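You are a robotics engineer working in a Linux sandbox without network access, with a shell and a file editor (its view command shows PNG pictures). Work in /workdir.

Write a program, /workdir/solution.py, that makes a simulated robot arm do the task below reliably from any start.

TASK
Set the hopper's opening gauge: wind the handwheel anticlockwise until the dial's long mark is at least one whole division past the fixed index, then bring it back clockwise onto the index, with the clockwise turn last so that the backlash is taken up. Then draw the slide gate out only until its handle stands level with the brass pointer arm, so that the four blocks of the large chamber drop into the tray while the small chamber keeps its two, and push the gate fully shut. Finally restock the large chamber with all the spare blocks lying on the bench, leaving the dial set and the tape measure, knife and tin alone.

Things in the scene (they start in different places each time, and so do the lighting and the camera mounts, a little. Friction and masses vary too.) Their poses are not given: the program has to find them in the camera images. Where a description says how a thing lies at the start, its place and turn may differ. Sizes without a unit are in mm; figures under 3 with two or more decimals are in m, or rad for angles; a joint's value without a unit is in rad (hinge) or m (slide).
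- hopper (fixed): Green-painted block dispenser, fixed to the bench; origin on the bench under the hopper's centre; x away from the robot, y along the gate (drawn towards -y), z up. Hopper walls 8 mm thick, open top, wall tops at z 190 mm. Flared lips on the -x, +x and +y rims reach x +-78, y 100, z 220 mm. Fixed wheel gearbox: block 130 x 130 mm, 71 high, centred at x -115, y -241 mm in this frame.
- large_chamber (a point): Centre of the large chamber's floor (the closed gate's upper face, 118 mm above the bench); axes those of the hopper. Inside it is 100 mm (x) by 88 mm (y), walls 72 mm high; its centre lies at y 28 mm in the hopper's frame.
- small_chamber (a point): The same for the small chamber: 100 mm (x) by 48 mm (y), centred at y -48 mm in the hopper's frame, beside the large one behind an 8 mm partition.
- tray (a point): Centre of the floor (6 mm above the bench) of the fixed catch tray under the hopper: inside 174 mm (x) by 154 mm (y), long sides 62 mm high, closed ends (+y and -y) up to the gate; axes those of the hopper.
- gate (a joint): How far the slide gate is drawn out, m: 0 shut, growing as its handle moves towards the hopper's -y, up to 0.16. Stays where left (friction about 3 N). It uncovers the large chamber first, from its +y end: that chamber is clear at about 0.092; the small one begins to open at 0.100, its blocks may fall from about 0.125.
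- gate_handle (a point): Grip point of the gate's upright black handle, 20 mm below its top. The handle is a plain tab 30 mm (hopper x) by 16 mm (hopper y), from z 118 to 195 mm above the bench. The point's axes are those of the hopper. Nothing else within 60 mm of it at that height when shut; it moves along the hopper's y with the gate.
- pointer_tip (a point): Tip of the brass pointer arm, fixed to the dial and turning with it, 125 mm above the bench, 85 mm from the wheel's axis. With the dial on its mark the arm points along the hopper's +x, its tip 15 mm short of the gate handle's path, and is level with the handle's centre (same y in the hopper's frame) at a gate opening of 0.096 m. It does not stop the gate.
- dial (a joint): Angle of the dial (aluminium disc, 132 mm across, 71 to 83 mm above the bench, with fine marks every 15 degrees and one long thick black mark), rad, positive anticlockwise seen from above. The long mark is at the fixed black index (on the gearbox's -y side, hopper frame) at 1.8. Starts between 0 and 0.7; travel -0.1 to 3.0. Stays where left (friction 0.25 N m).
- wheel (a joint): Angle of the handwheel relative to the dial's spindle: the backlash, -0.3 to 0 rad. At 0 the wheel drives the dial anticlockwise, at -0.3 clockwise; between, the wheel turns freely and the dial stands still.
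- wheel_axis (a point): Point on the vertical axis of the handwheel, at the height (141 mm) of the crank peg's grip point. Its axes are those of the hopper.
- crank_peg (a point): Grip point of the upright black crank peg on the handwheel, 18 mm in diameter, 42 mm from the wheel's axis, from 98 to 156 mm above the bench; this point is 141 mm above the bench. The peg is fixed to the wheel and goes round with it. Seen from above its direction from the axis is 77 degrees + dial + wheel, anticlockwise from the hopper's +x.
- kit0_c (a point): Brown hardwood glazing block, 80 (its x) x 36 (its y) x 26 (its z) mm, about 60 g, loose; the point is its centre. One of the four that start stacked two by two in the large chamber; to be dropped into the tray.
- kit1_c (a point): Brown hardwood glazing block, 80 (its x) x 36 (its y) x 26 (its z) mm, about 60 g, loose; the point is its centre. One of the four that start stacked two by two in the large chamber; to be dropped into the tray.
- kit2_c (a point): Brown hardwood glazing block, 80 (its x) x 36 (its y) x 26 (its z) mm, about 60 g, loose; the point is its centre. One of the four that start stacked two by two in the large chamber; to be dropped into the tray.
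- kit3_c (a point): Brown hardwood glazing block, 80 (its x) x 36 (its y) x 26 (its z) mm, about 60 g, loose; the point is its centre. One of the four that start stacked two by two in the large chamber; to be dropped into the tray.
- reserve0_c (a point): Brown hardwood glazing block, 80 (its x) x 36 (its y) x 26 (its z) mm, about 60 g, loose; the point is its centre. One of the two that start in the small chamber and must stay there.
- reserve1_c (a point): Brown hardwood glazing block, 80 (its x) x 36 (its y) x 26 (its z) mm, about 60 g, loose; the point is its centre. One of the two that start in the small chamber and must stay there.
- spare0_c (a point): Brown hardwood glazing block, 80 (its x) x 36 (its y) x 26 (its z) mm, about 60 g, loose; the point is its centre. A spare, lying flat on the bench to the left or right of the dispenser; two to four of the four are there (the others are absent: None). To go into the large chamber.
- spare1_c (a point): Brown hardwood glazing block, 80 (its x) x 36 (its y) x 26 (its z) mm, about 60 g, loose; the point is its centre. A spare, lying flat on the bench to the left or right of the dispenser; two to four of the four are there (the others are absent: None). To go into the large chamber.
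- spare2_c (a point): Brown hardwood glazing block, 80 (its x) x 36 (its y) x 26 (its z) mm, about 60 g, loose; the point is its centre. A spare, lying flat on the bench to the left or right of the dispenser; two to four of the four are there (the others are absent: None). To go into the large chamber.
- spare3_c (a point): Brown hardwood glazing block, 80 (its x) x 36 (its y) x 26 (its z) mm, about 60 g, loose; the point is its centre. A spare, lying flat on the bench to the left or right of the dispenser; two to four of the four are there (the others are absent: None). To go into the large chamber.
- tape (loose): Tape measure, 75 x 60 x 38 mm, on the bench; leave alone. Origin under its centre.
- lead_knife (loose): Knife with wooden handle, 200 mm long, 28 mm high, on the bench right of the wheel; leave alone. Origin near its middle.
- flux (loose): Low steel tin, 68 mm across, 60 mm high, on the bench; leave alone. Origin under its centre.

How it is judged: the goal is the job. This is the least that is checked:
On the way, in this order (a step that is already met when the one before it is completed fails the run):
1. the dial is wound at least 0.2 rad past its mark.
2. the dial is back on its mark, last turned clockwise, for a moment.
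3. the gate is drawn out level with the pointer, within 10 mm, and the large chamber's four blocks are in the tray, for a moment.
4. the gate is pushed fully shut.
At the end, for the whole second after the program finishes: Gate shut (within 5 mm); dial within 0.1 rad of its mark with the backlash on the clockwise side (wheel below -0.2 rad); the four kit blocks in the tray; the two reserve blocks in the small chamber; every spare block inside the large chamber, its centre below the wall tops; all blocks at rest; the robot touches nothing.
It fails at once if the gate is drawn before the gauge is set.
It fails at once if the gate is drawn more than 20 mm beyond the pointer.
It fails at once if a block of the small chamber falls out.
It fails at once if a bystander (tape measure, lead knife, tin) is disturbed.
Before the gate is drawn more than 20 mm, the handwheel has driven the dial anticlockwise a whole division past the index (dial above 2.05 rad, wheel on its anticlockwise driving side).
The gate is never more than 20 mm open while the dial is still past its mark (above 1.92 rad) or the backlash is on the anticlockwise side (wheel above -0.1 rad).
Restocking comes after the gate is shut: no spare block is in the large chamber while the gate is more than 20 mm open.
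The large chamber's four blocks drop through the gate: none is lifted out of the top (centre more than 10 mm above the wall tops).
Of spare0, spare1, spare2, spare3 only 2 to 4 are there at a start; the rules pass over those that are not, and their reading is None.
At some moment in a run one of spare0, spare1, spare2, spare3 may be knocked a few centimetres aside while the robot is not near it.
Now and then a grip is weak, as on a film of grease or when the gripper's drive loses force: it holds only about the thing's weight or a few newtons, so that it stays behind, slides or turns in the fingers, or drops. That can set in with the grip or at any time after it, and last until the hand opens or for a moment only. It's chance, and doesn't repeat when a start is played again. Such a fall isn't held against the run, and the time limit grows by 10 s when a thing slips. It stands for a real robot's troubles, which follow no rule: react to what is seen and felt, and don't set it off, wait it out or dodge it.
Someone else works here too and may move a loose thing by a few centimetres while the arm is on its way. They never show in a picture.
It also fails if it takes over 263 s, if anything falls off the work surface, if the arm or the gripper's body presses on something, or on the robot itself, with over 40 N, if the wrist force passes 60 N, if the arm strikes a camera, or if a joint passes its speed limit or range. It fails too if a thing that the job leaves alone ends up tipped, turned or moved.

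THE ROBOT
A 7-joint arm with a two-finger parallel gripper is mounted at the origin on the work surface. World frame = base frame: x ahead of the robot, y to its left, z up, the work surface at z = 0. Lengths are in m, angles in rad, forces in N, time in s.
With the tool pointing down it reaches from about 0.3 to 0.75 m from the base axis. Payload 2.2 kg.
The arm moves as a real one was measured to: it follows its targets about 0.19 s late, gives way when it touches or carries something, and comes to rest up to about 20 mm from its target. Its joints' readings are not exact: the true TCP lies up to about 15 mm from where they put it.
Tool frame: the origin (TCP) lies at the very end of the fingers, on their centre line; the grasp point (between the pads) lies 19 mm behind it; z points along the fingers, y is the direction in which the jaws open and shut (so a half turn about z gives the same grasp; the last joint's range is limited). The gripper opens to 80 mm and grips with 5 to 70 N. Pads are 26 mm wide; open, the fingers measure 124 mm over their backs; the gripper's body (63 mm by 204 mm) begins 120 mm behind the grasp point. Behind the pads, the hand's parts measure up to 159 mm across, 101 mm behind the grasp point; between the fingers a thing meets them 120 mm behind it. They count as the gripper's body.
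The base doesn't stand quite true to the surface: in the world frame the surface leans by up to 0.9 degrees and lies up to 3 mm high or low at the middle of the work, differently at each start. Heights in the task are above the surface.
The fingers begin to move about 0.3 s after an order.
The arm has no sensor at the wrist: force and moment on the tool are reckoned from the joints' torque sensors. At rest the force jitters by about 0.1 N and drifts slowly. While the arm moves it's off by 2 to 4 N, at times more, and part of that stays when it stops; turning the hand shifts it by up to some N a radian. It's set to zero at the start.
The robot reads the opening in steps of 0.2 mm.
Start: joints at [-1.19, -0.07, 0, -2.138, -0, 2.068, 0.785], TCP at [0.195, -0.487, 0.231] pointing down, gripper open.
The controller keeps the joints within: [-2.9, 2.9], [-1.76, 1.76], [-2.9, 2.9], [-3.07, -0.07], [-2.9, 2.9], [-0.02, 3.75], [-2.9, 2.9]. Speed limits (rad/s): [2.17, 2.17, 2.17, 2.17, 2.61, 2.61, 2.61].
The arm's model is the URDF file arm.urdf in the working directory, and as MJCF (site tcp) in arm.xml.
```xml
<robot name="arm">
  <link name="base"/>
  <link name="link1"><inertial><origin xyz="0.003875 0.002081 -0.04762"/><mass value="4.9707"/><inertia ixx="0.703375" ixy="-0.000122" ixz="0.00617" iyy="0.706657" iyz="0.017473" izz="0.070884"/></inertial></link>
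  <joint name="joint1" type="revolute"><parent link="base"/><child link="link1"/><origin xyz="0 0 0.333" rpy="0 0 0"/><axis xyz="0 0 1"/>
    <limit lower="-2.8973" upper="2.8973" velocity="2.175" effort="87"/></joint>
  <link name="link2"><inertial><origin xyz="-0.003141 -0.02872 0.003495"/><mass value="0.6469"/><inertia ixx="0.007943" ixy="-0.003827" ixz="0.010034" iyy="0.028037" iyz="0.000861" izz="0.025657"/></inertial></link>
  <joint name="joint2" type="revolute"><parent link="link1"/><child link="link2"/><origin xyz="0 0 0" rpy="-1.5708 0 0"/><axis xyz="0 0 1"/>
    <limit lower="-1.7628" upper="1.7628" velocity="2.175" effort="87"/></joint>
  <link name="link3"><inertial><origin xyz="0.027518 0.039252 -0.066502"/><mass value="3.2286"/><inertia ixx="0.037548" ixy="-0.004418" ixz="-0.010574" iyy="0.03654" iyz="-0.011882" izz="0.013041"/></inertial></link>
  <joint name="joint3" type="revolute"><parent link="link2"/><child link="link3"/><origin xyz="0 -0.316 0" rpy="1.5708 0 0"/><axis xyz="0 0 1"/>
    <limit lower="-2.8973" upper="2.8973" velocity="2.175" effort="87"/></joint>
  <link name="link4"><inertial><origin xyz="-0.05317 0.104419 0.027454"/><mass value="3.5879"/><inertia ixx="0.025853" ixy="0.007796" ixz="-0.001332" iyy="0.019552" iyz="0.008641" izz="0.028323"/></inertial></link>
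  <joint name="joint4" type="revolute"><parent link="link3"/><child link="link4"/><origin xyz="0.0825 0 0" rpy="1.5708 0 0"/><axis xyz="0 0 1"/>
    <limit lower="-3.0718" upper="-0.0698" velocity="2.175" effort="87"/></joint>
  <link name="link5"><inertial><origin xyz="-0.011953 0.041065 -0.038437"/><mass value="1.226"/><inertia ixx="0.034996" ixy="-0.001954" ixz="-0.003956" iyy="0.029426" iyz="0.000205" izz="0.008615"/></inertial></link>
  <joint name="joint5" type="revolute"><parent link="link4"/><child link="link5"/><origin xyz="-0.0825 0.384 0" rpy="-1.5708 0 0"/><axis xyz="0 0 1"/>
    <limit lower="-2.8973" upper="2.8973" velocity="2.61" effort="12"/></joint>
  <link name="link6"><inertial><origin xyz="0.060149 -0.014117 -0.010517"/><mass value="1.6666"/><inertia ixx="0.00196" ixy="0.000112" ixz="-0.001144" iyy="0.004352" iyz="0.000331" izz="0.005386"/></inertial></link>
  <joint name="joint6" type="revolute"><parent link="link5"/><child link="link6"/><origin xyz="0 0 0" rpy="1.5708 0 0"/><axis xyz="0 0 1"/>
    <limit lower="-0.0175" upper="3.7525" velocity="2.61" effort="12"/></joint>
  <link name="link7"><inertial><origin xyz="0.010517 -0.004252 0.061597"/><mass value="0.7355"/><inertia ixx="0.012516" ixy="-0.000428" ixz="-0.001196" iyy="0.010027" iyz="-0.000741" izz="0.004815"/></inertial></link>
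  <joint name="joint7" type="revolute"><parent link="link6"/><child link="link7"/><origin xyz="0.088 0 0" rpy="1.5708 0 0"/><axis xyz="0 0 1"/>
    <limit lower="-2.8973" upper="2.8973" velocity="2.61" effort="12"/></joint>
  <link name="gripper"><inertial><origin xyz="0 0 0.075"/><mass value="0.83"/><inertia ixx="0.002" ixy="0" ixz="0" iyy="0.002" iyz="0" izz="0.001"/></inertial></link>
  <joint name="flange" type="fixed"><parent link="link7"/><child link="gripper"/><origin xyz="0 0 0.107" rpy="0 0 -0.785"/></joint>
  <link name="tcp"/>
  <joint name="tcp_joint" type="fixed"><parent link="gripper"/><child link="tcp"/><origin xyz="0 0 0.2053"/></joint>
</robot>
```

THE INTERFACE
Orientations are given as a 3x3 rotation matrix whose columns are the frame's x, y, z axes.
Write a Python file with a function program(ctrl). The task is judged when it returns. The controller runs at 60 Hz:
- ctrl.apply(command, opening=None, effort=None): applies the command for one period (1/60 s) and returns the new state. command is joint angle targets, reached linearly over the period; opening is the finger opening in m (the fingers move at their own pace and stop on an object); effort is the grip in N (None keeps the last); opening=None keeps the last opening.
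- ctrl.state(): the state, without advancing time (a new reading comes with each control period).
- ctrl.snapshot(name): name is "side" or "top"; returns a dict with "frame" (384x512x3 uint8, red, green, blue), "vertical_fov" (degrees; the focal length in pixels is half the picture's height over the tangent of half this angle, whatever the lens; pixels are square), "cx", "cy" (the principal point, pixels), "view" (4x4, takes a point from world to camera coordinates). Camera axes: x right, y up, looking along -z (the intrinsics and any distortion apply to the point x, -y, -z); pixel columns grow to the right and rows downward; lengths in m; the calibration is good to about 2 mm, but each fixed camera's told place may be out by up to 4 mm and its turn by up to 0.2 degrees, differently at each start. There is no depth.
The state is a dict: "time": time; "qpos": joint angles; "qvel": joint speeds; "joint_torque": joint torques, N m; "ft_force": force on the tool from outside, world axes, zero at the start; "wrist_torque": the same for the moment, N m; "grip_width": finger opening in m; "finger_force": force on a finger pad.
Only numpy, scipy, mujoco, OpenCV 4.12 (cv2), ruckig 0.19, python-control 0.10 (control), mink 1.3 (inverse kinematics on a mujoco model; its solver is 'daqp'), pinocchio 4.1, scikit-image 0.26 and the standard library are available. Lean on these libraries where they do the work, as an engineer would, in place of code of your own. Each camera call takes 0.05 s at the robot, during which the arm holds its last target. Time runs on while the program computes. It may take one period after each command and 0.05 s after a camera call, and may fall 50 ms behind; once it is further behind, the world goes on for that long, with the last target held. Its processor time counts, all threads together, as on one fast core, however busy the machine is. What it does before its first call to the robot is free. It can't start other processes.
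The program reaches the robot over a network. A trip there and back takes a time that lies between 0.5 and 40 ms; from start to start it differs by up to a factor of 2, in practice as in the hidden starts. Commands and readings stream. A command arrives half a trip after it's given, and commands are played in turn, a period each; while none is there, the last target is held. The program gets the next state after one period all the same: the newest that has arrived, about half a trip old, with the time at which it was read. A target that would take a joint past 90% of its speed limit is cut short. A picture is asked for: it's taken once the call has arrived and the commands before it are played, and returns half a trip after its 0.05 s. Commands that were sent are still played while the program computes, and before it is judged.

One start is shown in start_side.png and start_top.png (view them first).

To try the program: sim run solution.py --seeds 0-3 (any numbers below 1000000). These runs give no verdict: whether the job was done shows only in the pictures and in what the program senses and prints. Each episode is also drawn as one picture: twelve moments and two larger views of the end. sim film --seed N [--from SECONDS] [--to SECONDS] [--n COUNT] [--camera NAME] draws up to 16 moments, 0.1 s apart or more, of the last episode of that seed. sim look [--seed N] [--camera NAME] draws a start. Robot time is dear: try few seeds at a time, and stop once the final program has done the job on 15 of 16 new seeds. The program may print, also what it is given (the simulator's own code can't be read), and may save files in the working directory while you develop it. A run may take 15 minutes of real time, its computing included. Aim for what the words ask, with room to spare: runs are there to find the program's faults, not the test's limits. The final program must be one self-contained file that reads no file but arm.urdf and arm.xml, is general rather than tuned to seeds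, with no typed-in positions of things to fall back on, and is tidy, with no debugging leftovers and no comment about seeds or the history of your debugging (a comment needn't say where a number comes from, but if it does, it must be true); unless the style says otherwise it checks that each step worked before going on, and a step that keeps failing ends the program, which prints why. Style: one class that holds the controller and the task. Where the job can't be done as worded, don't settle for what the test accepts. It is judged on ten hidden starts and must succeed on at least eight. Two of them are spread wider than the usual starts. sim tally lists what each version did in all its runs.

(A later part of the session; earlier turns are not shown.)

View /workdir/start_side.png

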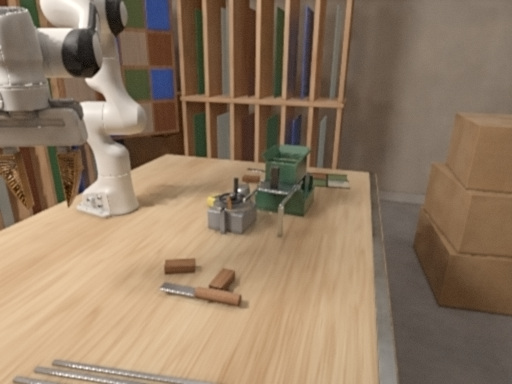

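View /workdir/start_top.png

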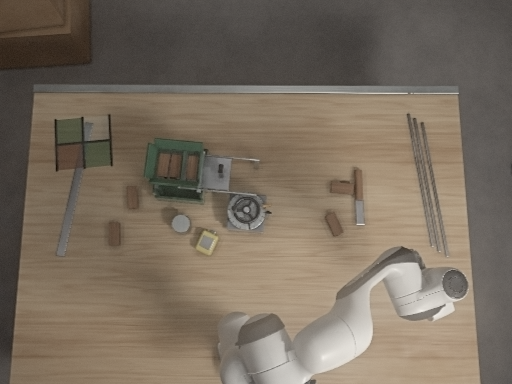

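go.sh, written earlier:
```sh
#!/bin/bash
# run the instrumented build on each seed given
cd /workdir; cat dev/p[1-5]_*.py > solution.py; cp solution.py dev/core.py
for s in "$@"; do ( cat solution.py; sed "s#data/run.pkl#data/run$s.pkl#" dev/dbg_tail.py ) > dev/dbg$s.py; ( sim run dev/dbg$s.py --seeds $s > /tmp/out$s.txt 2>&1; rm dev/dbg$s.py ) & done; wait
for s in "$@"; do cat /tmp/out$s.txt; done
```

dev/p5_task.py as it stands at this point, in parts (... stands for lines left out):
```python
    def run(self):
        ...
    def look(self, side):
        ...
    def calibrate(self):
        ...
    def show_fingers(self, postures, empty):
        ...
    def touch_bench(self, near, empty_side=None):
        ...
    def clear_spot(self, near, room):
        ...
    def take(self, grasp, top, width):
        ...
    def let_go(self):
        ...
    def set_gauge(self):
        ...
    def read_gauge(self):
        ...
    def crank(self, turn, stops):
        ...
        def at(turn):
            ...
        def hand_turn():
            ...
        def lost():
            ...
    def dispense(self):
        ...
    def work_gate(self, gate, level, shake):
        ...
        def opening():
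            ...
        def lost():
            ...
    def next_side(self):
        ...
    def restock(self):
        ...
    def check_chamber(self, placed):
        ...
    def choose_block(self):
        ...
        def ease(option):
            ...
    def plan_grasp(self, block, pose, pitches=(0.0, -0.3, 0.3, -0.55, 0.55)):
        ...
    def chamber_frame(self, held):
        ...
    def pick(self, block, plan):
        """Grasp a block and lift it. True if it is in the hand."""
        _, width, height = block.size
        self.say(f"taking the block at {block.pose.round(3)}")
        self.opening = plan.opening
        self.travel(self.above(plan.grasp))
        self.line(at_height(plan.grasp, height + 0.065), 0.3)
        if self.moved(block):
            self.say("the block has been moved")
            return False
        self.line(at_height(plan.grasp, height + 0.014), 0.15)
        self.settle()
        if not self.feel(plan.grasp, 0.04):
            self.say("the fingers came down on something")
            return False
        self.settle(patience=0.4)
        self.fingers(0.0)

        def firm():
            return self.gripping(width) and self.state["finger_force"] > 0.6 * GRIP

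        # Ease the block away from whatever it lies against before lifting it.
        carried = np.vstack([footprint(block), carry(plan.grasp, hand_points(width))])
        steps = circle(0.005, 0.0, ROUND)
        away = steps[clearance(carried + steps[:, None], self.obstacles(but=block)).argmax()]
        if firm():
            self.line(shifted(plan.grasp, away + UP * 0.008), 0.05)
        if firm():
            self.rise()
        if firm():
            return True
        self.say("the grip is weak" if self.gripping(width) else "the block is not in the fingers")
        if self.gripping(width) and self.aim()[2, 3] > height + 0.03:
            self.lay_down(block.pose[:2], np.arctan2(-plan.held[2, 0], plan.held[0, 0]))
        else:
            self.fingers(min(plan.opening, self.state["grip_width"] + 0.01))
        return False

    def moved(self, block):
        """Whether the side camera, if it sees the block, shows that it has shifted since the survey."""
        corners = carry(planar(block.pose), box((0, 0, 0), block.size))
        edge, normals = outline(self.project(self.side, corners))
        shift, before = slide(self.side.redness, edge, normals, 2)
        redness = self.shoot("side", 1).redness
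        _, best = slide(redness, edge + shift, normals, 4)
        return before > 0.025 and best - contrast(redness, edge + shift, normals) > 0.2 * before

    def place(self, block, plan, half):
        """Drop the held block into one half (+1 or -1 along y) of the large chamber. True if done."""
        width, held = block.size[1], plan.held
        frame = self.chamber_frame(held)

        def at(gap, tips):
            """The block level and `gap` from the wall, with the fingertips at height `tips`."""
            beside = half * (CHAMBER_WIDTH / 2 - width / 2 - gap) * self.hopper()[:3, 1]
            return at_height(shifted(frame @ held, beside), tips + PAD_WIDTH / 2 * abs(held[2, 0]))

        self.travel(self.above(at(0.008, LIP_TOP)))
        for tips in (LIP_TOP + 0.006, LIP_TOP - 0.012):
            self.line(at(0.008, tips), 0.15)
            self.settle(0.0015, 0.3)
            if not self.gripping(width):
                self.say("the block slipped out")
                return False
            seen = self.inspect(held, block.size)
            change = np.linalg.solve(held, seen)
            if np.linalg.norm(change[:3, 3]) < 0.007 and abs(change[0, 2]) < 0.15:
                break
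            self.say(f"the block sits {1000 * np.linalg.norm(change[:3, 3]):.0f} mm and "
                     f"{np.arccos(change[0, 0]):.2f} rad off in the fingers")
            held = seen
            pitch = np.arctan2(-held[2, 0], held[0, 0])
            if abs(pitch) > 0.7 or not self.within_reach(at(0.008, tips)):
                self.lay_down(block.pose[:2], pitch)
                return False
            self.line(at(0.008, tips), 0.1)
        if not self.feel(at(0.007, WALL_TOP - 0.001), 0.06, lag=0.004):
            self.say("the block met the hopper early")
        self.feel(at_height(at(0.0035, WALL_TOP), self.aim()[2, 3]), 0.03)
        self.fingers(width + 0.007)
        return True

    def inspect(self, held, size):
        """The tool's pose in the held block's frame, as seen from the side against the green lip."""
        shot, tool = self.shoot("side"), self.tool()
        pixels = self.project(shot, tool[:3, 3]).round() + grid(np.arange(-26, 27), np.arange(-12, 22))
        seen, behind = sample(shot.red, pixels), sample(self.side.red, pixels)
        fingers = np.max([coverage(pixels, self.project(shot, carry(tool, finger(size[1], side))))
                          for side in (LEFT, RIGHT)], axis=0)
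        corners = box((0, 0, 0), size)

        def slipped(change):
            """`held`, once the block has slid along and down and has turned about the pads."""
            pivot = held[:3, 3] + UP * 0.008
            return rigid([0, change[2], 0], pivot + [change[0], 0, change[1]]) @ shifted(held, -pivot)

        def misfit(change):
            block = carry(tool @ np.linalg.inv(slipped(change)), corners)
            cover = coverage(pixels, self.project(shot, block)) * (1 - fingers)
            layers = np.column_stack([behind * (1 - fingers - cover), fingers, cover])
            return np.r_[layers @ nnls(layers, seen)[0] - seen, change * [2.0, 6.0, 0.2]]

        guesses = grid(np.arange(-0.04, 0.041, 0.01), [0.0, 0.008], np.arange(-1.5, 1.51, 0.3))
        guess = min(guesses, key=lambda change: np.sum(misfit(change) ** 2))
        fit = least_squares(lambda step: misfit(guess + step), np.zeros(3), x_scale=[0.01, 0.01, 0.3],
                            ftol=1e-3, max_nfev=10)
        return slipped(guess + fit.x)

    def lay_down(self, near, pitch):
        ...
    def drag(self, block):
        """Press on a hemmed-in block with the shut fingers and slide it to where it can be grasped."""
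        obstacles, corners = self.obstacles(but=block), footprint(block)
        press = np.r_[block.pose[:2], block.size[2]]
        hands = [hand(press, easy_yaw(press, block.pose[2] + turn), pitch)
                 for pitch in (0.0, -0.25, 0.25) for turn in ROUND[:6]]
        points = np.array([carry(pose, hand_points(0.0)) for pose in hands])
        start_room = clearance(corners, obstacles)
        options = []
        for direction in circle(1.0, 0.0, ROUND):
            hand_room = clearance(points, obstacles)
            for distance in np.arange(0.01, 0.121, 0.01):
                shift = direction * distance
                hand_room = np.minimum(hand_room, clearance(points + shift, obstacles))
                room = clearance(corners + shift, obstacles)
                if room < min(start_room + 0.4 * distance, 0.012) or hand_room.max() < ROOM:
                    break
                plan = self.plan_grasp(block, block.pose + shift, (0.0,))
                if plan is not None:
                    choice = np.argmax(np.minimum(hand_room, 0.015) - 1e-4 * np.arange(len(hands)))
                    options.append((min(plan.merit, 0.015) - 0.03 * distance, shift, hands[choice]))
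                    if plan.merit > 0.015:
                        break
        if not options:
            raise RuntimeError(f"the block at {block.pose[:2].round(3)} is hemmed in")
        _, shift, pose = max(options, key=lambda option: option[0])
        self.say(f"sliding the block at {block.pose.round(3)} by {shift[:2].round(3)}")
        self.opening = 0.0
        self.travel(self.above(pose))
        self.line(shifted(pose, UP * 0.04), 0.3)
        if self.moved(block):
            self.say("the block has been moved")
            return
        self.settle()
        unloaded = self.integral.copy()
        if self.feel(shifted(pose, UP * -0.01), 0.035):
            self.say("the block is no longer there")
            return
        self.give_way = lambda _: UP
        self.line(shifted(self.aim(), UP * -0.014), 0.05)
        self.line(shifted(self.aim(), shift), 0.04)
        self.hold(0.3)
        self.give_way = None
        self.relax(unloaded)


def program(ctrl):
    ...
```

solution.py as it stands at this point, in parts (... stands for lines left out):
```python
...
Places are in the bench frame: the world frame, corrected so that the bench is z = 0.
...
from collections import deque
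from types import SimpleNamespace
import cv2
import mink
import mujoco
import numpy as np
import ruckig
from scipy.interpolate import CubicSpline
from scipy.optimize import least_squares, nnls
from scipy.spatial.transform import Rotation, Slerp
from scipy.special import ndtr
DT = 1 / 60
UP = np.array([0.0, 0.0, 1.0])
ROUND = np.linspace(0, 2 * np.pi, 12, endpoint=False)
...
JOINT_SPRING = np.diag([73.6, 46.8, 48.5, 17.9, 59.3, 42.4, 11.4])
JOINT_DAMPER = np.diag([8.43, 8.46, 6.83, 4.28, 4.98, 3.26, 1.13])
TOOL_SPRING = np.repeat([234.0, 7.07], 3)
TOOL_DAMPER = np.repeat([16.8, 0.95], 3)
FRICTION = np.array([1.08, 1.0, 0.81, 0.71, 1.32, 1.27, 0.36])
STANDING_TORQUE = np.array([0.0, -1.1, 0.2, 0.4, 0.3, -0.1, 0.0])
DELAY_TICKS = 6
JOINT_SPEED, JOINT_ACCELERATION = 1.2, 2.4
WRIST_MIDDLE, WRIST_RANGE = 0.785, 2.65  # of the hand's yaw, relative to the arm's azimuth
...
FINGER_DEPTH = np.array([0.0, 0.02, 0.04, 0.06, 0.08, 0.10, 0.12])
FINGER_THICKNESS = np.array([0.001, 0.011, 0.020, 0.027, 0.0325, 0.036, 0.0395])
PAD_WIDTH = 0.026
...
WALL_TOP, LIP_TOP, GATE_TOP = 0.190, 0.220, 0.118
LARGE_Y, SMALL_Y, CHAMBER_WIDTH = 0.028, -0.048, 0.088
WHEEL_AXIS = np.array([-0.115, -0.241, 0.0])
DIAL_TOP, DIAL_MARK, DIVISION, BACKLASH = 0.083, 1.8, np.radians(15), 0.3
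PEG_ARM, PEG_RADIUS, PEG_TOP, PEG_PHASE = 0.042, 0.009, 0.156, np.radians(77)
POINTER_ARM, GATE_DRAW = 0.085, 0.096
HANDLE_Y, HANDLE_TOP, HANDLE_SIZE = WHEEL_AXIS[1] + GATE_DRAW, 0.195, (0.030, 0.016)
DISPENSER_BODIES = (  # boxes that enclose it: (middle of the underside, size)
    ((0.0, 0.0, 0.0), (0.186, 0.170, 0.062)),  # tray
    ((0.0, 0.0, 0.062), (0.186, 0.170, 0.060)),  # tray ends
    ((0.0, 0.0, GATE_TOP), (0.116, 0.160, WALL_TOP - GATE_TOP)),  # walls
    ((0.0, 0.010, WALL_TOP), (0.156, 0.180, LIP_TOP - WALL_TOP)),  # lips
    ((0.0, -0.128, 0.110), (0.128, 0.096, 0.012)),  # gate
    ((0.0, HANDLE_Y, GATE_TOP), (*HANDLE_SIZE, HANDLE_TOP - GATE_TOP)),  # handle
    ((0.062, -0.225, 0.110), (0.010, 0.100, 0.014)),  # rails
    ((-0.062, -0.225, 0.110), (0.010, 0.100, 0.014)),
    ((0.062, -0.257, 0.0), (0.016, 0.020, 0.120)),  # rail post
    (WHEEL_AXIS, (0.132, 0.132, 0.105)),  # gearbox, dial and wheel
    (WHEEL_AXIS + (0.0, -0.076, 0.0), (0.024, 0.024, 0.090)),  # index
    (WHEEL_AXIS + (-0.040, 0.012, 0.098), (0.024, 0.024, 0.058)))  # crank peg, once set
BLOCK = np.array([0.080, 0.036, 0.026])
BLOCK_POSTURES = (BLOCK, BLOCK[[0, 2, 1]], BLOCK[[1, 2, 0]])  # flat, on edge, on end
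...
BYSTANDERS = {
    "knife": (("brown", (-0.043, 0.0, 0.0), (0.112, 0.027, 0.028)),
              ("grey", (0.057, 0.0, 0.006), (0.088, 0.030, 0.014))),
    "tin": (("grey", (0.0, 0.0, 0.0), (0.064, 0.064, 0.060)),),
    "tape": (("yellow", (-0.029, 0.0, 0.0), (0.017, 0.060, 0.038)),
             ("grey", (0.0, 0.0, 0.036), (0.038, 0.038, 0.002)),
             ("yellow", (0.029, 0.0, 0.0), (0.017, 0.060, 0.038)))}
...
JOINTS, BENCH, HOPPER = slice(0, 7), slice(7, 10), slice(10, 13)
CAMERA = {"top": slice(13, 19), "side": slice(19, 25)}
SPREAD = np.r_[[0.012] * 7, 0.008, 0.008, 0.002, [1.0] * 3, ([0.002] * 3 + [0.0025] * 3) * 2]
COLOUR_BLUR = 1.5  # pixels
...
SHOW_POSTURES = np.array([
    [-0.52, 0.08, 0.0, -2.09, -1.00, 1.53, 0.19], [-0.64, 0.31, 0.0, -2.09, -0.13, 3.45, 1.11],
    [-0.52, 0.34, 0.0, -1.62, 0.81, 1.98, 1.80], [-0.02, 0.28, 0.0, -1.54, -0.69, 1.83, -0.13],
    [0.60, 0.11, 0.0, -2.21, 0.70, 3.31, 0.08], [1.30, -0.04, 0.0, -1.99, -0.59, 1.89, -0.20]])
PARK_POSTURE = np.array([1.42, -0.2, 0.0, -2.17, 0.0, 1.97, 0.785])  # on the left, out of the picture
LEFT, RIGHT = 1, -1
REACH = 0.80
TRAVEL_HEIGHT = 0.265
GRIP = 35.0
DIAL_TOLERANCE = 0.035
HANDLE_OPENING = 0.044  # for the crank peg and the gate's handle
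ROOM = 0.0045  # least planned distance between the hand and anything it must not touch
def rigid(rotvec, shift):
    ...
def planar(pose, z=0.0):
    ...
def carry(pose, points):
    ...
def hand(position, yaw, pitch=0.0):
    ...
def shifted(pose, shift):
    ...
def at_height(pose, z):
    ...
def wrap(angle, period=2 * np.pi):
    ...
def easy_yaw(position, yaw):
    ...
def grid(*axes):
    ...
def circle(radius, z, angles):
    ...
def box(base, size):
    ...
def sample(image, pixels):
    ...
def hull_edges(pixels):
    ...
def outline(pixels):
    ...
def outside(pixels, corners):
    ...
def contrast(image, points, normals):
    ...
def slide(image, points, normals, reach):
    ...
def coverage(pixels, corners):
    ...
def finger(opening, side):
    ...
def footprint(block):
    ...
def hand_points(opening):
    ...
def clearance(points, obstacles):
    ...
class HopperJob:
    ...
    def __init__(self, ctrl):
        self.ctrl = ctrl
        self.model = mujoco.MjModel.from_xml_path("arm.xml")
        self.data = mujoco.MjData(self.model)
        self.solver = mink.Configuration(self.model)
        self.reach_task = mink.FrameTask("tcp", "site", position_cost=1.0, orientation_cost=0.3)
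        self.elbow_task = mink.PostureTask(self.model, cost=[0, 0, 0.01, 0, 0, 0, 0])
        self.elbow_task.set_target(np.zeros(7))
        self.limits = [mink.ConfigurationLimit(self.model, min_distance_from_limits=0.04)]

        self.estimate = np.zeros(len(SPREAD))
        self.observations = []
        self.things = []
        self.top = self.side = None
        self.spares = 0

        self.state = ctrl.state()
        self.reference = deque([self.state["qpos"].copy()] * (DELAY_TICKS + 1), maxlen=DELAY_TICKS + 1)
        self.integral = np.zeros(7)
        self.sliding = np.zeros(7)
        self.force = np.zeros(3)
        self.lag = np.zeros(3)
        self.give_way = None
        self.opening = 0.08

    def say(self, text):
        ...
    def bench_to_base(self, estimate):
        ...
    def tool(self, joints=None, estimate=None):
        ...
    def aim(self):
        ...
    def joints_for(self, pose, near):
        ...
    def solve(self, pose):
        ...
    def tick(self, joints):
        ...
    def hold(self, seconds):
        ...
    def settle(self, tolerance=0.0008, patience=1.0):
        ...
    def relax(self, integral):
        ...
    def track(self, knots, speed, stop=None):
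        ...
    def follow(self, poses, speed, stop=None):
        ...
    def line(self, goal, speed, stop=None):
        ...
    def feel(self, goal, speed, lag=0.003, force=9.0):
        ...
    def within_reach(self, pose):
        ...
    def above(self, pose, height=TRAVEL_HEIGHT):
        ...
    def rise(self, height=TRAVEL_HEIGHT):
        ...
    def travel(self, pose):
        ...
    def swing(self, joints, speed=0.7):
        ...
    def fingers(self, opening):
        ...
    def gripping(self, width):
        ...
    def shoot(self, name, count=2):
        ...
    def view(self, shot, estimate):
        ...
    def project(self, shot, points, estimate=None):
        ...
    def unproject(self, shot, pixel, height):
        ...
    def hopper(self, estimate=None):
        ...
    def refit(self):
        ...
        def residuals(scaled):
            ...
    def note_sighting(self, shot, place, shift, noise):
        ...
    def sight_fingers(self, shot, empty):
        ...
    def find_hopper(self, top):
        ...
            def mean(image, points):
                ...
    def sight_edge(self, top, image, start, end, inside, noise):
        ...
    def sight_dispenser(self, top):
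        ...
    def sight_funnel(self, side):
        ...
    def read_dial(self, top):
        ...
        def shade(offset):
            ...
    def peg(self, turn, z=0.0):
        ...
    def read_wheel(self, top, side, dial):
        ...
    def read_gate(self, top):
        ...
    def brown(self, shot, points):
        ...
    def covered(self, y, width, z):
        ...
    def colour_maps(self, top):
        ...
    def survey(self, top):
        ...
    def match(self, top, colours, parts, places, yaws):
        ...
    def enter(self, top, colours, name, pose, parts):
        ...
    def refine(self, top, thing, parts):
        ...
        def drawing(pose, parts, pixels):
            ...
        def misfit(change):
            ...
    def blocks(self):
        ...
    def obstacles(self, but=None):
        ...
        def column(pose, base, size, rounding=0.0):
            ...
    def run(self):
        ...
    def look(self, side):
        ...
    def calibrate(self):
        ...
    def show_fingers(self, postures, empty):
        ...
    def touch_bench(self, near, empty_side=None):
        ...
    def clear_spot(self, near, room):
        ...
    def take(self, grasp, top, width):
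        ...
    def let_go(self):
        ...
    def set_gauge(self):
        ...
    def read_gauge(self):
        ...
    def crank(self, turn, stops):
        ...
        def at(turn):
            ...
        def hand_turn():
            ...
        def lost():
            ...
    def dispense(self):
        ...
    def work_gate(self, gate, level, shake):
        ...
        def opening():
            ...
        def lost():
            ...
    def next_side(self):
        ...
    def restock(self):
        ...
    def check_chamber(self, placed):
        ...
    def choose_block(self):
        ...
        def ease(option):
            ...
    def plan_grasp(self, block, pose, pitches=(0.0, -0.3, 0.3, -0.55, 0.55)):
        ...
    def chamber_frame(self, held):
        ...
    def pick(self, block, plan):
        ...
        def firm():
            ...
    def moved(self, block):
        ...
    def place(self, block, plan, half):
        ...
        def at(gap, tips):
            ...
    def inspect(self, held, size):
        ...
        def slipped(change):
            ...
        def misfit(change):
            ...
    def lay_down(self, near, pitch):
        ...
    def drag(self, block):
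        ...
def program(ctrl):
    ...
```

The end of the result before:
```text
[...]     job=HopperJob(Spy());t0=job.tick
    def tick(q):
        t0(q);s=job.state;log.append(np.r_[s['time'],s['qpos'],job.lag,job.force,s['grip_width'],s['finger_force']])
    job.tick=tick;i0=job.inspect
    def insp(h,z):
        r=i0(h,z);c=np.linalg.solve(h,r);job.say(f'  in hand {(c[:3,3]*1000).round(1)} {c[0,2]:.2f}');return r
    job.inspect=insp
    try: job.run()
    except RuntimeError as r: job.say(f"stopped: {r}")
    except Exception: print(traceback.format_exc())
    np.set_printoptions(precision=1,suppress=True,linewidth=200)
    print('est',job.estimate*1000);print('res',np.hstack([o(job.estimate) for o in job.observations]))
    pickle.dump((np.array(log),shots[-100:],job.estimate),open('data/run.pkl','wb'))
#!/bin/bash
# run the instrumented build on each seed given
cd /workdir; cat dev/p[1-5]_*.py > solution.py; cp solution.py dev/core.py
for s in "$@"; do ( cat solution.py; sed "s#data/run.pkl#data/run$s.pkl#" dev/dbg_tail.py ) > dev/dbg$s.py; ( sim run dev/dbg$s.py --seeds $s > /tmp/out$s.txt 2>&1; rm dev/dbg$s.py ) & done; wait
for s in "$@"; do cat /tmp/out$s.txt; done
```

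```bash
cd /workdir && cat /tmp/out101.txt | head -70; cat dev/replay.py dev/land.py dev/rel.py dev/insp.py; ls data | head -80; du -sh .
```

```text
seed 101: ran (132.04 s, 2.38 s of it while the program computed)
  peaks (forces smoothed over 0.04 s; joint_speed as a share of its limit): {'wrist_N': 11.57, 'joint_speed': 0.57}; upsets: ['spare0 knocked at 28.5 s']
  printed:
    [ 39.8 s] hopper at [0.602 0.118 0.074], 2 spares
    [ 39.8 s] dial at 0.094, wheel at -0.12
    [ 54.6 s] wheel wound to [2.327 1.472]
    [ 57.8 s] dial at 1.831, wheel at -0.32
    [ 67.8 s] gate drawn 93.8 mm, pointer at 93.4 mm
    [ 76.2 s] gate 0.0 mm open, large chamber 0% covered
    [ 76.2 s] 2 of 2 spares on the bench
    [ 76.2 s] taking the block at [0.553 0.372 1.896]
    [ 79.7 s] the block has been moved
    [ 82.5 s] 2 of 2 spares on the bench
    [ 82.5 s] taking the block at [0.553 0.372 1.888]
    [ 85.7 s] the block has been moved
    [ 88.5 s] 2 of 2 spares on the bench
    [ 88.5 s] taking the block at [0.553 0.372 1.895]
    [ 91.6 s] the block has been moved
    [ 94.4 s] 2 of 2 spares on the bench
    [ 94.4 s] taking the block at [0.553 0.373 1.886]
    [ 97.6 s] the block has been moved
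    [100.4 s] 2 of 2 spares on the bench
    [100.4 s] taking the block at [0.553 0.372 1.888]
    [103.6 s] the block has been moved
    [106.4 s] 2 of 2 spares on the bench
    [106.4 s] taking the block at [0.553 0.372 1.891]
    [109.6 s] the block has been moved
    [112.3 s] 2 of 2 spares on the bench
    [112.3 s] taking the block at [0.553 0.372 1.889]
    [115.5 s] the block has been moved
    [118.3 s] 2 of 2 spares on the bench
    [118.3 s] taking the block at [0.553 0.372 1.888]
    [121.5 s] the block has been moved
    [124.3 s] 2 of 2 spares on the bench
    [124.3 s] taking the block at [0.553 0.372 1.888]
    [127.5 s] the block has been moved
    [130.3 s] 2 of 2 spares on the bench
    [130.3 s] stopped: the spares cannot all be placed
    est [  3.7   4.5   2.6  -3.1  26.7  -9.4  -0.   -6.8 -14.7  -2.7 601.7 118.3  74.1   0.3   0.5   1.4   0.3   0.6  -4.   -0.1   0.2  -0.8  -1.2   0.4   1.4]
    res [ 0.7  0.1  0.3  0.5  0.6 -0.3 -0.2  0.1  0.6 -0.3 -1.  -0.4  0.4  0.  -0.5  0.4  2.7 -0.4 -1.1  0.2  0.1  0.4  0.8 -0.1 -0.5 -0.2  0.1  0.4 -0.4 -0.3 -0.2]
seed 101 drawn, picture: /workdir/pics/film_56_101.png
1 run
import sys,pickle,time;sys.path.insert(0,'dev')
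from core import *;from fake import Fake
np.set_printoptions(precision=3,suppress=True,linewidth=200)
def replay(sd):
    L,shots,est=pickle.load(open(f'data/run{sd}.pkl','rb'));F=Fake(0);j=HopperJob(F);j.estimate=est;seen=set()
    for t,n,q,w,e,r in shots:
        if (t,n) in seen: continue
        seen.add((t,n));fr=iter([x[5] for x in shots if x[:2]==(t,n)]*9);F.snapshot=lambda n:next(fr);j.state=dict(time=t,qpos=q,grip_width=w)
        yield j,t,n,q
import sys;sys.path.insert(0,'dev')
from replay import *
for sd in sys.argv[1:]:
  for j,t,n,q in replay(sd):
    if n=='top' and abs(q[0])>1.29 and t>70: top=j.shoot(n);last=t
  j.survey(top);final={x.name:x.pose for x in j.things}
  n=int(open(f'/tmp/out{sd}.txt').read().split('hopper at')[1].split('],')[1].split()[0])
  zs=[.118+.026*((n+1)//2),.118+.026*(n//2)]
  px=j.project(top,carry(j.hopper(),grid(np.linspace(-.056,.056,40),np.linspace(-.02,.076,36),[.16])));seen=sample(top.red,px)
  def f(p):
    L=[coverage(px,j.project(top,carry(j.hopper()@planar(p[3*i:3*i+3]),box((0,0,zs[i]),(.08,.036,0))))) for i in range(2)]
    A=np.column_stack(L+[px[:,0]*0+1]);return A@np.linalg.lstsq(A,seen,rcond=None)[0]-seen
  r=least_squares(f,[0,.05,0,0,.006,0],x_scale=[.01,.01,.2]*2)
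  for j0,t,nn,q in replay(sd):
    if nn=='top': j0.things=[];j0.survey(j0.shoot(nn));break
  print(sd,n,'top blocks',(r.x*[1e3,1e3,1]*1 if 0 else (r.x*([1e3,1e3,57]*2)).round(1)),'bystander change mm/deg',{x.name:((final[x.name]-x.pose)*[1e3,1e3,57]).round(1).tolist() for x in j0.things if x.name!='block'})
import sys,re;sys.path.insert(0,'dev')
from replay import *;from plot import plot
P=[]
for sd in sys.argv[1:]:
    L,shots,est=pickle.load(open(f'data/run{sd}.pkl','rb'));j=HopperJob(Fake(0));j.estimate=est;Hi=np.linalg.inv(j.hopper())
    for k in np.flatnonzero((L[:-1,15]>25)&(L[1:,15]<=25)&(L[:-1,0]>76)):
        p=(Hi@j.tool(L[k,1:8]))[:3,3]
        if p[2]<.15: continue
        S=L[k-90:k+50];X=np.array([(Hi@j.tool(q))[:3,3] for q in S[:,1:8]])*1000
        print(sd,'t %.1f'%L[k,0],'at release',X[90].round(1),'after .25s',(X[105]-X[90]).round(1),'lag',(S[90,8:11]*1000).round(1),'dF',(S[90,11:14]-S[0,11:14]).round(1),'w',(S[90:111:3,14]*1000).round(1),'ff',S[90:111:3,15].round(0))
import sys,re;sys.path.insert(0,'dev')
from replay import *
T=[]
for sd in sys.argv[1:]:
  k=0
  for j,t,n,q in replay(sd):
    if n=='side' and t>60:
      z=j.tool()[2,3];raw=j.ctrl.snapshot(n)['frame'];s=j.shoot(n,2)
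      if z>.25: j.side=s;raw0=raw
      elif z>.22 and k<2:
        k+=1;held=hand([0,0,.008],0);r=j.inspect(held,BLOCK);c=j.project(s,j.tool()[:3,3]);A=np.array([[8,0,200-8*c[0]],[0,8,130-8*c[1]]])
        for img in (raw[...,::-1].copy(),cv2.cvtColor((128+500*s.red).clip(0,255).astype('uint8'),8),cv2.cvtColor((128+300*s.redness).clip(0,255).astype('uint8'),8),cv2.cvtColor((128+300*j.side.redness).clip(0,255).astype('uint8'),8)):
          im=cv2.warpAffine(img,A,(400,280),flags=cv2.INTER_CUBIC)
          for h,col in ((held,(0,255,0)),(r,(0,0,255))):
            u=j.project(s,carry(j.tool()@np.linalg.inv(h),box((0,0,0),BLOCK)))@A[:,:2].T+A[:,2];cv2.polylines(im,[cv2.convexHull(u.round().astype('int32'))],True,col,1)
          T.append(im)
cv2.imwrite('/tmp/h.png',np.vstack([np.hstack(T[i*4:i*4+4]) for i in range(len(T)//4)]))
e1.pkl
e2_2.pkl
e3_5.pkl
e3_7.pkl
e3b_5.pkl
e3b_7.pkl
rough.npy
run1.pkl
run100.pkl
run101.pkl
run102.pkl
run103.pkl
run29.pkl
run7.pkl
run9.pkl
s0.pkl
s1.pkl
s10.pkl
s11.pkl
s12.pkl
s13.pkl
s14.pkl
s15.pkl
s16.pkl
s17.pkl
s18.pkl
s19.pkl
s2.pkl
s20.pkl
s21.pkl
s22.pkl
s23.pkl
s24.pkl
s25.pkl
s26.pkl
s27.pkl
s28.pkl
s29.pkl
s3.pkl
s30.pkl
s31.pkl
s32.pkl
s33.pkl
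s34.pkl
s35.pkl
s36.pkl
s37.pkl
s38.pkl
s39.pkl
s4.pkl
s5.pkl
s6.pkl
s7.pkl
s8.pkl
s9.pkl
x.npy
849M	.
```

```bash
cd /workdir && cat > dev/mv.py <<'E'
import sys,re;sys.path.insert(0,'dev')
from replay import *
T=[]
for sd in sys.argv[1:]:
  k=0
  for j,t,n,q in replay(sd):
    if t<60: continue
    z=j.tool()[2,3]
    if n=='top': j.top=j.shoot(n); 
    elif z>.25 and abs(q[0])>1.29: raw0=j.ctrl.snapshot(n)['frame'];j.side=j.shoot(n)
    elif z<.12 and k<4:
        k+=1;j.survey(j.top);b=min(j.blocks(),key=lambda b:np.linalg.norm(b.pose[:2]-j.tool()[:2,3]))
        raw=j.ctrl.snapshot(n)['frame'];s=j.shoot(n,1);print(sd,t,b.pose,j.moved(b))
        u=j.project(s,carry(planar(b.pose),box((0,0,0),b.size)));c=u.mean(0);A=np.array([[4,0,100-4*c[0]],[0,4,70-4*c[1]]])
        for img in (raw0[...,::-1].copy(),raw[...,::-1].copy(),cv2.cvtColor((128+500*j.side.redness).clip(0,255).astype('uint8'),8),cv2.cvtColor((128+500*s.redness).clip(0,255).astype('uint8'),8)):
          im=cv2.warpAffine(img,A,(200,140),flags=cv2.INTER_CUBIC)
          cv2.polylines(im,[cv2.convexHull((u@A[:,:2].T+A[:,2]).round().astype('int32'))],True,(0,255,0),1);T.append(im)
        if sd=='101':k=9
while len(T)%8:T.append(T[0]*0)
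cv2.imwrite('/tmp/h.png',np.vstack([np.hstack(T[i*8:i*8+8]) for i in range(len(T)//8)]))
E
python dev/mv.py 101 100 102 103 1 7 29
```

View /tmp/h.png

```text
101 79.7 [0.553 0.372 1.896] True
100 78.6167 [0.43  0.474 0.612] False
100 95.1333 [0.495 0.403 0.281] False
100 114.6417 [ 0.37  -0.35   2.974] False
100 135.025 [ 0.626 -0.327  1.48 ] False
102 79.9 [0.496 0.412 0.496] False
102 97.9167 [0.413 0.334 1.115] False
102 116.3083 [ 0.357 -0.284  2.295] False
102 127.1167 [ 0.353 -0.284  2.307] False
103 93.1083 [0.587 0.241 2.101] False
103 104.5667 [0.59  0.241 2.092] False
103 122.425 [ 0.449 -0.499  2.951] False
1 78.8917 [0.503 0.494 2.516] False
1 89.9 [0.504 0.501 2.539] False
1 96.2083 [0.504 0.501 2.538] False
1 115.1833 [0.415 0.305 2.553] False
7 78.5833 [ 0.294 -0.343  1.175] False
7 109.775 [0.527 0.44  0.107] False
29 78.9417 [0.395 0.465 2.144] False
29 88.7333 [0.395 0.47  2.166] False
29 106.925 [0.582 0.278 2.238] False
29 124.9583 [ 0.544 -0.439  1.996] False
```

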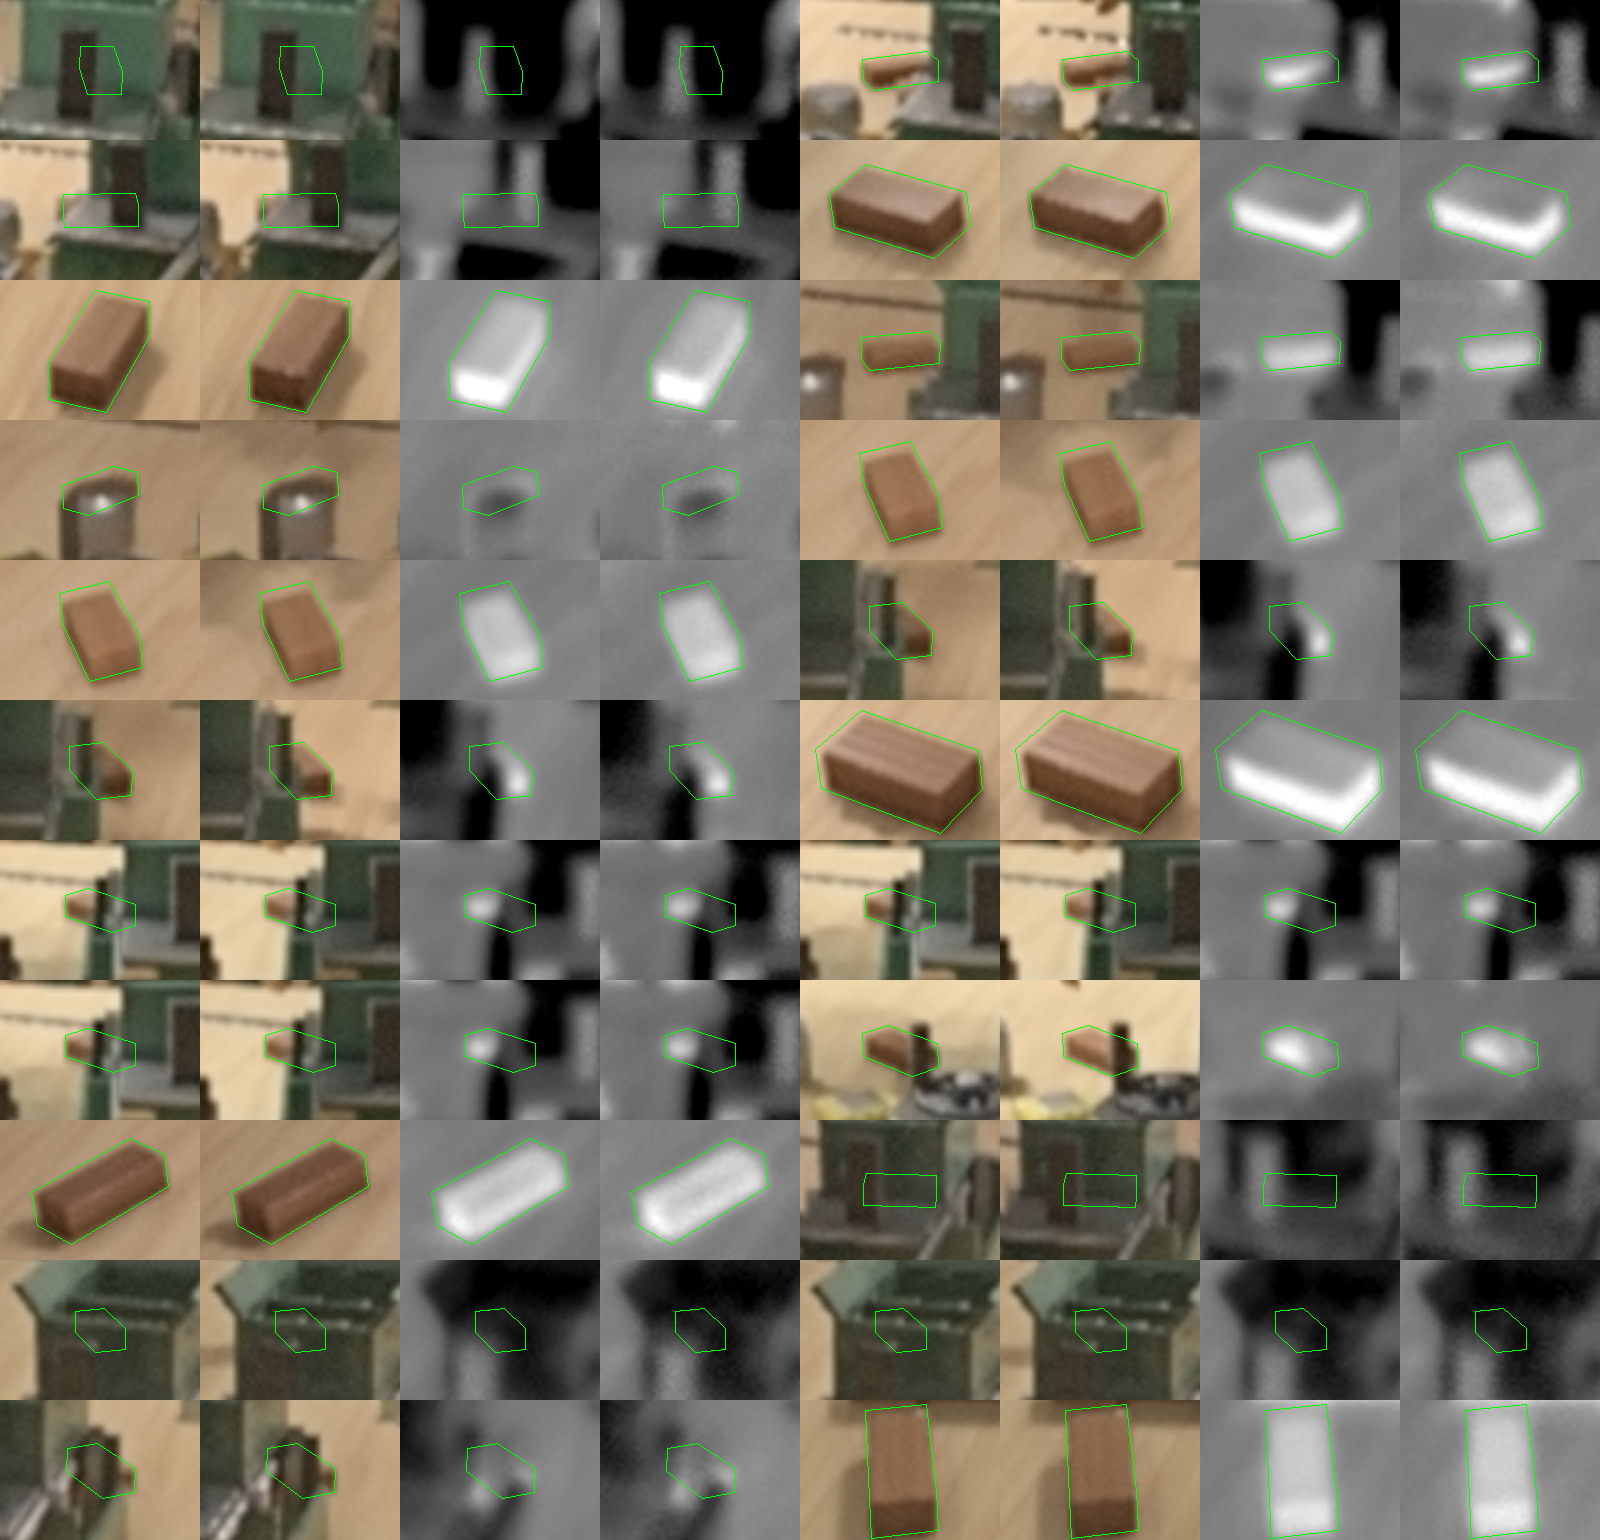

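```bash
cd /workdir && python - <<'E'
import re
p='dev/p5_task.py';s=open(p).read()
a=s.index('    def moved(self, block):');b=s.index('    def place(self')
s=s[:a]+'''    def moved(self, block):
        """Whether the side camera, if it sees the block, shows that it has shifted since the survey."""
        if np.linalg.norm(block.pose[:2] - self.doubted) < 0.005:
            return False  # a second survey has confirmed its place
        corners = carry(planar(block.pose), box((0, 0, 0), block.size))
        edge, normals = outline(self.project(self.side, corners))
        shift, plainness = slide(self.side.redness, edge, normals, 2)
        before, now = (slide(image, edge + shift, normals, 4)[1] - contrast(image, edge + shift, normals)
                       for image in (self.side.redness, self.shoot("side", 1).redness))
        if plainness < 0.025 or now - before < 0.2 * plainness:
            return False
        self.say("the block seems to have been moved")
        self.doubted = block.pose[:2]
        return True

'''+s[b:]
s=s.replace('''        if self.moved(block):
            self.say("the block has been moved")
''','''        if self.moved(block):
''')
s=s.replace('if np.linalg.norm(change[:3, 3]) < 0.007 and abs(change[0, 2]) < 0.15:','if abs(change[0, 3]) < 0.011 and abs(change[0, 2]) < 0.15:')
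s=s.replace('''f"the block sits {1000 * np.linalg.norm(change[:3, 3]):.0f} mm and "''','''f"the block sits {1000 * abs(change[0, 3]):.0f} mm and "''')
s=s.replace("seen, behind = sample(shot.red, pixels), sample(self.side.red, pixels)","seen, behind = (np.clip(sample(picture.redness, pixels), -0.25, 0.2) for picture in (shot, self.side))")
s=s.replace("at(0.007, WALL_TOP - 0.001)","at(0.007, WALL_TOP + 0.002)").replace("at(0.0035, WALL_TOP)","at(0.004, WALL_TOP)").replace("self.fingers(width + 0.007)","self.fingers(width + 0.005)")
open(p,'w').write(s)
p='dev/p1_head.py';s=open(p).read()
s=s.replace("        self.spares = 0\n","        self.spares = 0\n        self.doubted = np.zeros(2)\n")
open(p,'w').write(s)
E
cat dev/p[1-5]_*.py > dev/core.py; python dev/mv.py 101 | cat
cat > dev/land1.py <<'E'
import sys;sys.path.insert(0,'dev')
from replay import *
rows=[]
for sd in sys.argv[1:]:
  T=[]
  for j,t,n,q in replay(sd):
    if n=='top' and abs(q[0])>1.29 and t>70:
      raw=j.ctrl.snapshot(n)['frame'];top=j.shoot(n)
      G=grid(np.linspace(.075,-.075,180),np.linspace(.11,-.09,240),[.155]);px=j.project(top,carry(j.hopper(),G))
      im=sample(raw[...,::-1].astype('float32'),px.reshape(180,240,2));im=(255*(im/np.percentile(im,99)).clip(0,1)**.8).astype('uint8').copy()
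      cv2.rectangle(im,(int((.11-.072)*1200),30),(int((.11+.016)*1200),150),(0,255,255),1);cv2.putText(im,f'{sd} {t:.0f}',(2,12),0,.45,(255,255,255));T.append(im)
  T=T[-7:];T+=[T[0]*0]*(7-len(T));rows.append(np.hstack(T))
cv2.imwrite('/tmp/h.png',np.vstack(rows))
E
rm -f data/e*.pkl; dev/go.sh 101 104 105 106
```

```text
seed 101: ran (81.16 s, 0.92 s of it while the program computed)
  peaks (forces smoothed over 0.04 s; joint_speed as a share of its limit): {'wrist_N': 11.63, 'joint_speed': 0.57}; upsets: ['spare0 knocked at 28.5 s']
  printed:
    [ 39.9 s] hopper at [0.601 0.118 0.074], 2 spares
    [ 39.9 s] dial at 0.094, wheel at -0.12
    [ 54.8 s] wheel wound to [2.326 1.473]
    [ 58.0 s] dial at 1.830, wheel at -0.31
    [ 68.0 s] gate drawn 94.0 mm, pointer at 93.5 mm
    [ 76.4 s] gate 0.0 mm open, large chamber 0% covered
    [ 76.4 s] 2 of 2 spares on the bench
    [ 76.4 s] taking the block at [0.552 0.373 1.885]
    Traceback (most recent call last):
      File "/workdir/dev/dbg101.py", line 1305, in program
        try: job.run()
             ~~~~~~~^^
      File "/workdir/dev/dbg101.py", line 815, in run
        self.restock()
        ~~~~~~~~~~~~^^
      File "/workdir/dev/dbg101.py", line 1051, in restock
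        elif self.pick(block, plan):
             ~~~~~~~~~^^^^^^^^^^^^^
      File "/workdir/dev/dbg101.py", line 1118, in pick
        if self.moved(block):
           ~~~~~~~~~~^^^^^^^
      File "/workdir/dev/dbg101.py", line 1150, in moved
        if np.linalg.norm(block.pose[:2] - self.doubted) < 0.005:
                                           ^^^^^^^^^^^^
    AttributeError: 'HopperJob' object has no attribute 'doubted'
    
    est [  4.5   4.7   1.7  -3.3  26.2 -11.1   0.   -6.8 -14.7  -3.  601.4 118.4  74.    0.3   0.3   1.5   0.1   1.   -3.9  -0.1   0.2  -0.9  -1.    0.2   1.6]
    res [ 0.7  0.1  0.3  0.5  0.6 -0.3 -0.2  0.1  0.6 -0.3 -1.  -0.4  0.5  0.3 -0.4  0.1  2.4 -0.5 -1.2  0.1 -0.1  0.3  1.2  0.3 -0.3 -0.3 -0.2 -0.3 -0.1  0.1 -0.2]
seed 101 drawn, picture: /workdir/pics/film_58_101.png
1 run
seed 104: ran (80.79 s, 1.03 s of it while the program computed)
  peaks (forces smoothed over 0.04 s; joint_speed as a share of its limit): {'wrist_N': 11.74, 'joint_speed': 0.57}; upsets: ['spare0 knocked at 27.2 s']
  printed:
    [ 39.6 s] hopper at [ 0.615  0.199 -0.078], 4 spares
    [ 39.6 s] dial at 0.695, wheel at -0.23
    [ 55.1 s] wheel wound to [2.327 1.472]
    [ 58.1 s] dial at 1.828, wheel at -0.35
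    [ 68.0 s] gate drawn 93.5 mm, pointer at 93.6 mm
    [ 76.4 s] gate 0.0 mm open, large chamber 0% covered
    [ 76.4 s] 4 of 4 spares on the bench
    [ 76.4 s] taking the block at [0.366 0.394 1.114]
    Traceback (most recent call last):
      File "/workdir/dev/dbg104.py", line 1305, in program
        try: job.run()
             ~~~~~~~^^
      File "/workdir/dev/dbg104.py", line 815, in run
        self.restock()
        ~~~~~~~~~~~~^^
      File "/workdir/dev/dbg104.py", line 1051, in restock
        elif self.pick(block, plan):
             ~~~~~~~~~^^^^^^^^^^^^^
      File "/workdir/dev/dbg104.py", line 1118, in pick
        if self.moved(block):
           ~~~~~~~~~~^^^^^^^
      File "/workdir/dev/dbg104.py", line 1150, in moved
        if np.linalg.norm(block.pose[:2] - self.doubted) < 0.005:
                                           ^^^^^^^^^^^^
    AttributeError: 'HopperJob' object has no attribute 'doubted'
    
    est [  1.    2.8   5.8  -8.1  26.   -4.6   0.    7.4   4.9  -0.8 615.3 198.8 -78.3  -2.2   1.1   1.9   0.1  -1.6  -3.5   1.4   0.8  -2.   -2.7   3.5   1.4]
    res [ 0.6  0.7  1.2  0.6  0.4 -0.3  0.1  0.   1.1  0.3 -1.  -0.5  0.6  0.7 -0.   0.4  3.5 -0.1 -0.7  0.3  0.  -0.   1.2  1.  -2.5 -0.9 -0.7 -0.8  0.9 -0.2  0.1]
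seed 104 drawn, picture: /workdir/pics/film_57_104.png
1 run
seed 105: ran (98.82 s, 0.93 s of it while the program computed)
  peaks (forces smoothed over 0.04 s; joint_speed as a share of its limit): {'wrist_N': 11.18, 'joint_speed': 0.57}; upsets: ['spare2 was moved 29 mm at 16.6 s', 'spare2 knocked at 27.3 s']
  printed:
    [ 39.7 s] hopper at [0.573 0.053 0.039], 2 spares
    [ 39.7 s] dial at 0.449, wheel at -0.08
    [ 55.6 s] wheel wound to [2.327 1.479]
    [ 59.0 s] dial at 1.762, wheel at -0.25
    [ 72.7 s] wheel wound to [2.332 1.52 ]
    [ 76.0 s] dial at 1.817, wheel at -0.27
    [ 86.0 s] gate drawn 94.6 mm, pointer at 94.6 mm
    [ 94.5 s] gate 0.0 mm open, large chamber 0% covered
    [ 94.5 s] 2 of 2 spares on the bench
    [ 94.5 s] taking the block at [0.346 0.322 0.403]
    Traceback (most recent call last):
      File "/workdir/dev/dbg105.py", line 1305, in program
        try: job.run()
             ~~~~~~~^^
      File "/workdir/dev/dbg105.py", line 815, in run
        self.restock()
        ~~~~~~~~~~~~^^
      File "/workdir/dev/dbg105.py", line 1051, in restock
        elif self.pick(block, plan):
             ~~~~~~~~~^^^^^^^^^^^^^
      File "/workdir/dev/dbg105.py", line 1118, in pick
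        if self.moved(block):
           ~~~~~~~~~~^^^^^^^
      File "/workdir/dev/dbg105.py", line 1150, in moved
        if np.linalg.norm(block.pose[:2] - self.doubted) < 0.005:
                                           ^^^^^^^^^^^^
    AttributeError: 'HopperJob' object has no attribute 'doubted'
    
    est [  3.2   5.8   0.5  -6.9  23.2  -5.4   0.   -1.2   6.6   0.7 573.2  52.8  39.    0.9   2.8   0.4  -2.3   1.3  -1.7   0.6  -0.1  -1.5  -0.3   2.    1.8]
    res [-0.1 -0.1 -0.6 -0.2  0.1  1.1 -0.2  0.6 -1.  -1.  -2.2 -0.7  1.4  0.5  0.1  0.4  0.7  0.5 -0.6 -0.4  0.  -0.   0.4  1.8 -1.1 -0.5 -0.3 -0.5  0.4  0.2  0.1]
seed 105 drawn, picture: /workdir/pics/film_59_105.png
1 run
seed 106: ran (80.75 s, 1.12 s of it while the program computed)
  peaks (forces smoothed over 0.04 s; joint_speed as a share of its limit): {'wrist_N': 11.63, 'joint_speed': 0.57}; upsets: ['spare1 knocked at 42.2 s']
  printed:
    [ 39.6 s] hopper at [0.598 0.106 0.034], 4 spares
    [ 39.6 s] dial at 0.286, wheel at -0.16
    [ 54.4 s] wheel wound to [2.326 1.479]
    [ 57.7 s] dial at 1.807, wheel at -0.33
    [ 67.7 s] gate drawn 95.8 mm, pointer at 95.4 mm
    [ 76.2 s] gate 0.0 mm open, large chamber 0% covered
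    [ 76.2 s] 4 of 4 spares on the bench
    [ 76.2 s] taking the block at [0.445 0.267 0.126]
    Traceback (most recent call last):
      File "/workdir/dev/dbg106.py", line 1305, in program
        try: job.run()
             ~~~~~~~^^
      File "/workdir/dev/dbg106.py", line 815, in run
        self.restock()
        ~~~~~~~~~~~~^^
      File "/workdir/dev/dbg106.py", line 1051, in restock
        elif self.pick(block, plan):
             ~~~~~~~~~^^^^^^^^^^^^^
      File "/workdir/dev/dbg106.py", line 1118, in pick
        if self.moved(block):
           ~~~~~~~~~~^^^^^^^
      File "/workdir/dev/dbg106.py", line 1150, in moved
        if np.linalg.norm(block.pose[:2] - self.doubted) < 0.005:
                                           ^^^^^^^^^^^^
    AttributeError: 'HopperJob' object has no attribute 'doubted'
    
    est [ -1.8   2.2   8.2  -7.9  22.8  -7.5   0.    8.1  -9.3  -1.2 598.3 105.6  34.2   0.4  -0.5  -0.7   1.4  -0.1  -0.4  -0.3   0.2  -0.3   0.6  -0.1  -0.9]
    res [ 0.3 -0.2 -1.   1.9  0.2 -0.   0.4  0.3  0.2 -0.1  0.9 -1.8  0.1  0.8 -0.4  0.4  0.5  0.2 -0.4 -0.6 -0.4  0.3 -0.1  0.6 -1.  -0.6  0.   0.1  0.1 -0.3  0. ]
seed 106 drawn, picture: /workdir/pics/film_60_106.png
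1 run
Traceback (most recent call last):
  File "/workdir/dev/mv.py", line 13, in <module>
    raw=j.ctrl.snapshot(n)['frame'];s=j.shoot(n,1);print(sd,t,b.pose,j.moved(b))
                                                                     ~~~~~~~^^^
  File "/workdir/dev/core.py", line 1150, in moved
    if np.linalg.norm(block.pose[:2] - self.doubted) < 0.005:
                                       ^^^^^^^^^^^^
AttributeError: 'HopperJob' object has no attribute 'doubted'
```

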